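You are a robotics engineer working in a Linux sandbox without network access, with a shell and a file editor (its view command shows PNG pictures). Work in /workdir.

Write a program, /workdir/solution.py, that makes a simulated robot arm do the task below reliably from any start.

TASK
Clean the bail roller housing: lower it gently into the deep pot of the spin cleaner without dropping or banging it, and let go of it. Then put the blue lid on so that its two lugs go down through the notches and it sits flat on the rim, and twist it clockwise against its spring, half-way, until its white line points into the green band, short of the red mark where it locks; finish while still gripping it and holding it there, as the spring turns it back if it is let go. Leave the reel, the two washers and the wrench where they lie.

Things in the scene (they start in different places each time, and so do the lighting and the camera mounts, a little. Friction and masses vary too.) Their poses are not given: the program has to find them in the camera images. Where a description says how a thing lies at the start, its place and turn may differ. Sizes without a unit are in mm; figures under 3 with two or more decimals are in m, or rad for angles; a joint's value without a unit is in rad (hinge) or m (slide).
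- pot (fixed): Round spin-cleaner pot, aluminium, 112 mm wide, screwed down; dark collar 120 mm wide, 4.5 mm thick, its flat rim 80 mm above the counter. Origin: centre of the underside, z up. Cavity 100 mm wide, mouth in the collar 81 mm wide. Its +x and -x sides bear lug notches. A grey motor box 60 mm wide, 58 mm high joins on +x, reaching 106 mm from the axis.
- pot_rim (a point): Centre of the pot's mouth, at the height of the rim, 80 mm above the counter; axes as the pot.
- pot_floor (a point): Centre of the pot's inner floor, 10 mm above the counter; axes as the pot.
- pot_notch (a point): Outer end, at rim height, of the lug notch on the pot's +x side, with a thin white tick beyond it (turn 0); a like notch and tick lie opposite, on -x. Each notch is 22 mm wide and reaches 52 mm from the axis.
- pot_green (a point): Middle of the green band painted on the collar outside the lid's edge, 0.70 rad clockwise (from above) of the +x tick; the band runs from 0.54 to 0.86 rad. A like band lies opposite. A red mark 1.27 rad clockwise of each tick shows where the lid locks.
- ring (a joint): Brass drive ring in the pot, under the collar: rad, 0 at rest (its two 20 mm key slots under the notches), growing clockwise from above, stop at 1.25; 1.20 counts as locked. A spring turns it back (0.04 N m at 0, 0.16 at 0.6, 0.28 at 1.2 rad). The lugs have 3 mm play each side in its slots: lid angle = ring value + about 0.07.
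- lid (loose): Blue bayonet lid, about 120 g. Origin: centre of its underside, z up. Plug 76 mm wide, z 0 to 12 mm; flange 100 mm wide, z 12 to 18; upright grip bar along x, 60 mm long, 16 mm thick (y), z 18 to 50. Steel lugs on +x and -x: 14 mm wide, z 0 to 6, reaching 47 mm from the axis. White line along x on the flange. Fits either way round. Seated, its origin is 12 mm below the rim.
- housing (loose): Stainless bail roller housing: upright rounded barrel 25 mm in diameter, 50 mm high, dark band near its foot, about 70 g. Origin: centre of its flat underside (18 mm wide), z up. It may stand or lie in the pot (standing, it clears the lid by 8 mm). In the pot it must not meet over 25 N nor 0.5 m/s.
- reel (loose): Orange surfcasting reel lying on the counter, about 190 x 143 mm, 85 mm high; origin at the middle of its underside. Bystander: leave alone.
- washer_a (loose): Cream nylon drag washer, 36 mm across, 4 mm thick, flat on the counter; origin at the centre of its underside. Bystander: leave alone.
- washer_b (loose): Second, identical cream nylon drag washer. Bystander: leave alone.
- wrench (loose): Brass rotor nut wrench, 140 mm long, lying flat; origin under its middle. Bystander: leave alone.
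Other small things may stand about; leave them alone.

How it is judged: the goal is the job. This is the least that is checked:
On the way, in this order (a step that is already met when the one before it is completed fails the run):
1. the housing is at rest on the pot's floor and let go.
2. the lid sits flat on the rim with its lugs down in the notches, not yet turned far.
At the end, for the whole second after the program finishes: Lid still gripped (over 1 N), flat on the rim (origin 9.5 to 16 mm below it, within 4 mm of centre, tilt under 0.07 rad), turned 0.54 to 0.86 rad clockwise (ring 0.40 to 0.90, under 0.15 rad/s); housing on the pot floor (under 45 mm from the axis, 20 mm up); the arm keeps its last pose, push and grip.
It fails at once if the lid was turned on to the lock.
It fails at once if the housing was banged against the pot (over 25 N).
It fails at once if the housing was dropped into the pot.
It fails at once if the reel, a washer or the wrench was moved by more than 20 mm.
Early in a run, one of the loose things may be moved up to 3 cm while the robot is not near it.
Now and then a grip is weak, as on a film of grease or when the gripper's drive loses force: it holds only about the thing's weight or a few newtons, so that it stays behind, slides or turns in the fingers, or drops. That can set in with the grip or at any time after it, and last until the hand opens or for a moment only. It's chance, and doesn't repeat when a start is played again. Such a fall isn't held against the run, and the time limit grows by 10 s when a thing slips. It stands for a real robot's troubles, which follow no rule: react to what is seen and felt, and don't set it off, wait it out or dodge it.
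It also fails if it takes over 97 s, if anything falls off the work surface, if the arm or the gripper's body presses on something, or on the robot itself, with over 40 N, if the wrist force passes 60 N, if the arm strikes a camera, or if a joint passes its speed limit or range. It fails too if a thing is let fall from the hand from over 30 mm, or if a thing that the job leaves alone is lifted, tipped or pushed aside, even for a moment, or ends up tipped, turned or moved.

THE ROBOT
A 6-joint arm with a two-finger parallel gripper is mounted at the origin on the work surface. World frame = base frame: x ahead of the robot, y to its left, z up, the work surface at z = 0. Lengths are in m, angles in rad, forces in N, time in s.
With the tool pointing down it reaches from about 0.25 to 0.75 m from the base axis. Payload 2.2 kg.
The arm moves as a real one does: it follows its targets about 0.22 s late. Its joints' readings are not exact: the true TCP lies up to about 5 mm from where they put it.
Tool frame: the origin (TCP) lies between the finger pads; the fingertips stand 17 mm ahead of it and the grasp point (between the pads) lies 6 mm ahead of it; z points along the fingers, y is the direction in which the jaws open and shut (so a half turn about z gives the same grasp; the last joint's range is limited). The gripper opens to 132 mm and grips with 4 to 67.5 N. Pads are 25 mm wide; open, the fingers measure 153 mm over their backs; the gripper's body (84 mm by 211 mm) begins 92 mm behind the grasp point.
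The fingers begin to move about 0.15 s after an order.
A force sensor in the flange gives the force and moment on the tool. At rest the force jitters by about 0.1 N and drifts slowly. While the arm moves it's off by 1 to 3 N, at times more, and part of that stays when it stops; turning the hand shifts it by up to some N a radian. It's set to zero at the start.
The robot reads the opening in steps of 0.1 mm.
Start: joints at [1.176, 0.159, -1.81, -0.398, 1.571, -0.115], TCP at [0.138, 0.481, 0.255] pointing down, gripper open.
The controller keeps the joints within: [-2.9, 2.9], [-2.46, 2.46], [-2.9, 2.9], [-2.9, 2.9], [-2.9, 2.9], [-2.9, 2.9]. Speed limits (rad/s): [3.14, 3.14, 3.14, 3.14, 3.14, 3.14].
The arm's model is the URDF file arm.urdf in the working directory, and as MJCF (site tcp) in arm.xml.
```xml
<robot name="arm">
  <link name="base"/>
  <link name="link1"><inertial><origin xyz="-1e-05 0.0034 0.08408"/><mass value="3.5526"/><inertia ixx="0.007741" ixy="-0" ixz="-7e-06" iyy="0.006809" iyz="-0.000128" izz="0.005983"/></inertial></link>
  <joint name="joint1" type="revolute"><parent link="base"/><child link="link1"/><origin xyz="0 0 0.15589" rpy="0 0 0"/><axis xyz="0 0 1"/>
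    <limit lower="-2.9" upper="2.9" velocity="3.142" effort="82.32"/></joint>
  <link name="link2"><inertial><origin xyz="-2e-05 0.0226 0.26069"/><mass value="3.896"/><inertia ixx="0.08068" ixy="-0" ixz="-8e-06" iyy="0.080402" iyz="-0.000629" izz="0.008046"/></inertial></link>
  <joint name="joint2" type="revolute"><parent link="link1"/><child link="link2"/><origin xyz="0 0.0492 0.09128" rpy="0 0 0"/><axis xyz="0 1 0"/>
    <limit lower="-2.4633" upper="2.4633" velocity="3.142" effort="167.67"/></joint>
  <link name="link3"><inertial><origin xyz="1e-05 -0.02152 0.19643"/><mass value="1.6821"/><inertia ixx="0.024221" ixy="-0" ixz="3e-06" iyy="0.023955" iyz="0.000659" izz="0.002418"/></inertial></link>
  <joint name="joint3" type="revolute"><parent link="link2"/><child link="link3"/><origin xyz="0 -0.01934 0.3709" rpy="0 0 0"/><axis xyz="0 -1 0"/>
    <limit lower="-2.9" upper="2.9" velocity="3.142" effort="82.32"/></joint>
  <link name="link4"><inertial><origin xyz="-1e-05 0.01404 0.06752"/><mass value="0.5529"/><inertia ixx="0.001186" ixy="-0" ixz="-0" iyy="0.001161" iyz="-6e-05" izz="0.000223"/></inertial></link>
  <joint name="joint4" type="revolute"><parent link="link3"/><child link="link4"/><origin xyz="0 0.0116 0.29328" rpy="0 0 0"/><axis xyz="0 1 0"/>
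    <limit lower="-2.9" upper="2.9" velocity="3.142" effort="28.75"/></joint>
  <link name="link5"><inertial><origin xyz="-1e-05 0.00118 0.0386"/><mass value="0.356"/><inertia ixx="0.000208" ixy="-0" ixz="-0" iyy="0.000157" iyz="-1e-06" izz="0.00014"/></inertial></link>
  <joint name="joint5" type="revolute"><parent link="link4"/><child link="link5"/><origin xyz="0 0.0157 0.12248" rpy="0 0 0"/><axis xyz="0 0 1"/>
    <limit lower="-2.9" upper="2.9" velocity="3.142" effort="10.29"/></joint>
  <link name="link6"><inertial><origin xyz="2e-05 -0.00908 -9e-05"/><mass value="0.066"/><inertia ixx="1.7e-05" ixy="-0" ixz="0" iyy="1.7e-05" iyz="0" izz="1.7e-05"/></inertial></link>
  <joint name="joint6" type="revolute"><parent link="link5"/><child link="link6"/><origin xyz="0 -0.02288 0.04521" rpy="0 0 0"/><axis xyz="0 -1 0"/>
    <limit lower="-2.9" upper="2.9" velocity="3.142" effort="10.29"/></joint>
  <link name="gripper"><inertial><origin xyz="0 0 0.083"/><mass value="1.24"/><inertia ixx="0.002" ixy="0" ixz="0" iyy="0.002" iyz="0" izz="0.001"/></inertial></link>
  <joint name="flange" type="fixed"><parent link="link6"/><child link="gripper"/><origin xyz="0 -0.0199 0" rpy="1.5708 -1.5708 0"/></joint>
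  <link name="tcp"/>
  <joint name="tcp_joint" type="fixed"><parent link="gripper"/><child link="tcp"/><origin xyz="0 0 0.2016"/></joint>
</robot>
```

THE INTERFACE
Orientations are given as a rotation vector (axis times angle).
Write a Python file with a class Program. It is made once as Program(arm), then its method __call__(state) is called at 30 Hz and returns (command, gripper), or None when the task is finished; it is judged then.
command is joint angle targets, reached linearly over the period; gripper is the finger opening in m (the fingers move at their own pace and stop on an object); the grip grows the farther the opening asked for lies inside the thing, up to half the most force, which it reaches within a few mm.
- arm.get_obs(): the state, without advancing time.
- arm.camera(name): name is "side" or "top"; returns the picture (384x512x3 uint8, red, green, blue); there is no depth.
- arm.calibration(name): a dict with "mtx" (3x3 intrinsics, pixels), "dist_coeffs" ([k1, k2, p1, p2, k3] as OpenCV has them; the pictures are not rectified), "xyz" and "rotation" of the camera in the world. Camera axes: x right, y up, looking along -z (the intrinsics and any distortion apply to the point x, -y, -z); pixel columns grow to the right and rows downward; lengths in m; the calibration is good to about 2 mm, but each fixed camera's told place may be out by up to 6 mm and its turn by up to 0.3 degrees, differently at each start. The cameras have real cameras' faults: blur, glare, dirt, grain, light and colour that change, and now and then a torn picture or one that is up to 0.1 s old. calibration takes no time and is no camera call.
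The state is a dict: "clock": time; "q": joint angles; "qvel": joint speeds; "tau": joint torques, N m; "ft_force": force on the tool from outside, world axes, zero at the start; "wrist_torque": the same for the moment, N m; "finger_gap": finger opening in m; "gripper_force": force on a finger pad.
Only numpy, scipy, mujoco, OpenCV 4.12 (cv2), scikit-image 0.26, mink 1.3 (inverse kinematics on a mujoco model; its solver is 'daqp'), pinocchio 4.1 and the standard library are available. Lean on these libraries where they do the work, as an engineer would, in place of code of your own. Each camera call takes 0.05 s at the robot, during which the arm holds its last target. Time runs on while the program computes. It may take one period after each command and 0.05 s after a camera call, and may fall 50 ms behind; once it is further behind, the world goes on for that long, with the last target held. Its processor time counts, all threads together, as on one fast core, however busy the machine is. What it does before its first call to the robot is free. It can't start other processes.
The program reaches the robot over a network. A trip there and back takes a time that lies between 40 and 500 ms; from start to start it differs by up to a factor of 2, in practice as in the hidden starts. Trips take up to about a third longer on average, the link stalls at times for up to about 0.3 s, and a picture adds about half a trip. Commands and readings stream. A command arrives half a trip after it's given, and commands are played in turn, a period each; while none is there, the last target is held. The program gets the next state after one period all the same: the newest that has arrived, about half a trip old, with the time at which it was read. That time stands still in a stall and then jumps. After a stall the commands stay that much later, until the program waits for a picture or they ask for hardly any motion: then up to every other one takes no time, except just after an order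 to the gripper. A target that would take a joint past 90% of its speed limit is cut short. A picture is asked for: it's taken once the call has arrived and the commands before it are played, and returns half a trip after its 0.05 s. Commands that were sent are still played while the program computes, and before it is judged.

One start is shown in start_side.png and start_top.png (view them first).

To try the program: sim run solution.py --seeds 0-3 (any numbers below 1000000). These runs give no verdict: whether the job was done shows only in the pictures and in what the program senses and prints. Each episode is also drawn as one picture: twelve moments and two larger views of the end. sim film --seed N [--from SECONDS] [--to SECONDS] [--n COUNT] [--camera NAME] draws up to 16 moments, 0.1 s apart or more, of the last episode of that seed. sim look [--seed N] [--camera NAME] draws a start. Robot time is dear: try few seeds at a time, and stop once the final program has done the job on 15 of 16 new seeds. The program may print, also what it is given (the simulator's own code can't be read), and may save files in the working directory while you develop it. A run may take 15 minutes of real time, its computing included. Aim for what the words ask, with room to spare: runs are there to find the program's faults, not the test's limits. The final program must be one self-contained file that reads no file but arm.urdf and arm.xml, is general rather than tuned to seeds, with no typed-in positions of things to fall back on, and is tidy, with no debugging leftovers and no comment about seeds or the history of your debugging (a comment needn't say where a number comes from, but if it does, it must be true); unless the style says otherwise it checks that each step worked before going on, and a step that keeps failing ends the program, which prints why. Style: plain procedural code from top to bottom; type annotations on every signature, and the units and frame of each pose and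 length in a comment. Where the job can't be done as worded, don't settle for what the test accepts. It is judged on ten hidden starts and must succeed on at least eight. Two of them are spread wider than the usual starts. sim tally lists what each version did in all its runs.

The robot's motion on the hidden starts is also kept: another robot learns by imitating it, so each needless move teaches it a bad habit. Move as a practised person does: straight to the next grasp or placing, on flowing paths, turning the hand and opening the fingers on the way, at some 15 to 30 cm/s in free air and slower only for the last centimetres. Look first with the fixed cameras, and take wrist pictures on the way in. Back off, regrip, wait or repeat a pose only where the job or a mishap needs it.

View /workdir/start_side.png

View /workdir/start_top.png

```bash
cd /workdir; ls -la; cat arm.xml; sim --help; sim run --help; sim look --help; sim film --help; nproc; python -V
```

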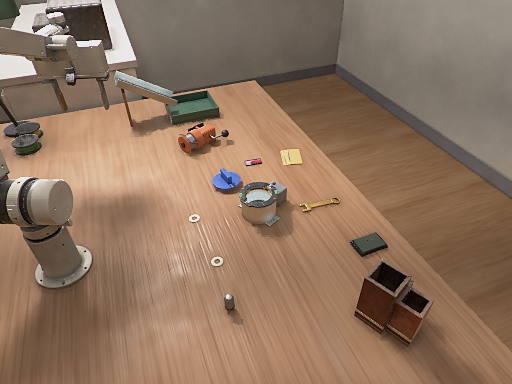

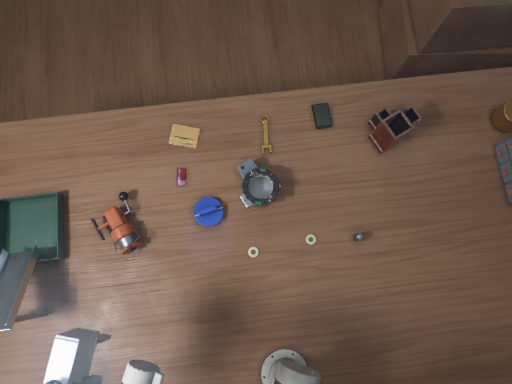

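```text
total 516
drwxr-xr-x  3 agent agent   4096 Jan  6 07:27 .
drwxr-xr-x 23 root  root    4096 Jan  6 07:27 ..
-rw-r--r--  1 agent agent   3021 Jan  1  1970 arm.urdf
-rw-r--r--  1 agent agent   2059 Jan  1  1970 arm.xml
drwxr-xr-x  2 agent agent   4096 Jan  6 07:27 pics
-rw-r--r--  1 agent agent 268956 Jan  1  1970 start_side.png
-rw-r--r--  1 agent agent 233666 Jan  1  1970 start_top.png
<mujoco model="arm">
  <compiler angle="radian" eulerseq="XYZ"/>
  <worldbody>
    <body name="link1" pos="0 0 0.15589" euler="0 0 0">
      <joint name="joint1" axis="0 0 1" range="-2.9 2.9" armature="1.7"/>
      <inertial pos="-1e-05 0.0034 0.08408" mass="3.5526" fullinertia="0.007741 0.006809 0.005983 -0 -7e-06 -0.000128"/>
      <body name="link2" pos="0 0.0492 0.09128" euler="0 0 0">
        <joint name="joint2" axis="0 1 0" range="-2.4633 2.4633" armature="4.17"/>
        <inertial pos="-2e-05 0.0226 0.26069" mass="3.896" fullinertia="0.08068 0.080402 0.008046 -0 -8e-06 -0.000629"/>
        <body name="link3" pos="0 -0.01934 0.3709" euler="0 0 0">
          <joint name="joint3" axis="0 -1 0" range="-2.9 2.9" armature="1.51"/>
          <inertial pos="1e-05 -0.02152 0.19643" mass="1.6821" fullinertia="0.024221 0.023955 0.002418 -0 3e-06 0.000659"/>
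          <body name="link4" pos="0 0.0116 0.29328" euler="0 0 0">
            <joint name="joint4" axis="0 1 0" range="-2.9 2.9" armature="0.213"/>
            <inertial pos="-1e-05 0.01404 0.06752" mass="0.5529" fullinertia="0.001186 0.001161 0.000223 -0 -0 -6e-05"/>
            <body name="link5" pos="0 0.0157 0.12248" euler="0 0 0">
              <joint name="joint5" axis="0 0 1" range="-2.9 2.9" armature="0.0499"/>
              <inertial pos="-1e-05 0.00118 0.0386" mass="0.356" fullinertia="0.000208 0.000157 0.00014 -0 -0 -1e-06"/>
              <body name="link6" pos="0 -0.02288 0.04521" euler="0 0 0">
                <joint name="joint6" axis="0 -1 0" range="-2.9 2.9" armature="0.04"/>
                <inertial pos="2e-05 -0.00908 -9e-05" mass="0.066" fullinertia="1.7e-05 1.7e-05 1.7e-05 -0 0 0"/>
                <body name="gripper" pos="0 -0.0199 0" euler="1.5708 -1.5708 0">
                  <inertial pos="0 0 0.083" mass="1.24" diaginertia="0.002 0.002 0.001"/>
                  <site name="tcp" pos="0 0 0.2016"/>
                </body>
              </body>
            </body>
          </body>
        </body>
      </body>
    </body>
  </worldbody>
</mujoco>usage: sim [-h] {run,look,film,tally} ...

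positional arguments:
  {run,look,film,tally}

options:
  -h, --help            show this help message and exit
usage: sim run [-h] [--seeds SEEDS] [--film] program

positional arguments:
  program

options:
  -h, --help     show this help message and exit
  --seeds SEEDS
  --film
usage: sim look [-h] [--seed SEED] [--camera CAMERA]

options:
  -h, --help       show this help message and exit
  --seed SEED
  --camera CAMERA
usage: sim film [-h] [--seed SEED] [--from START] [--to STOP] [--n N]
                [--camera CAMERA]

options:
  -h, --help       show this help message and exit
  --seed SEED
  --from START
  --to STOP
  --n N
  --camera CAMERA
4
Python 3.13.15
```

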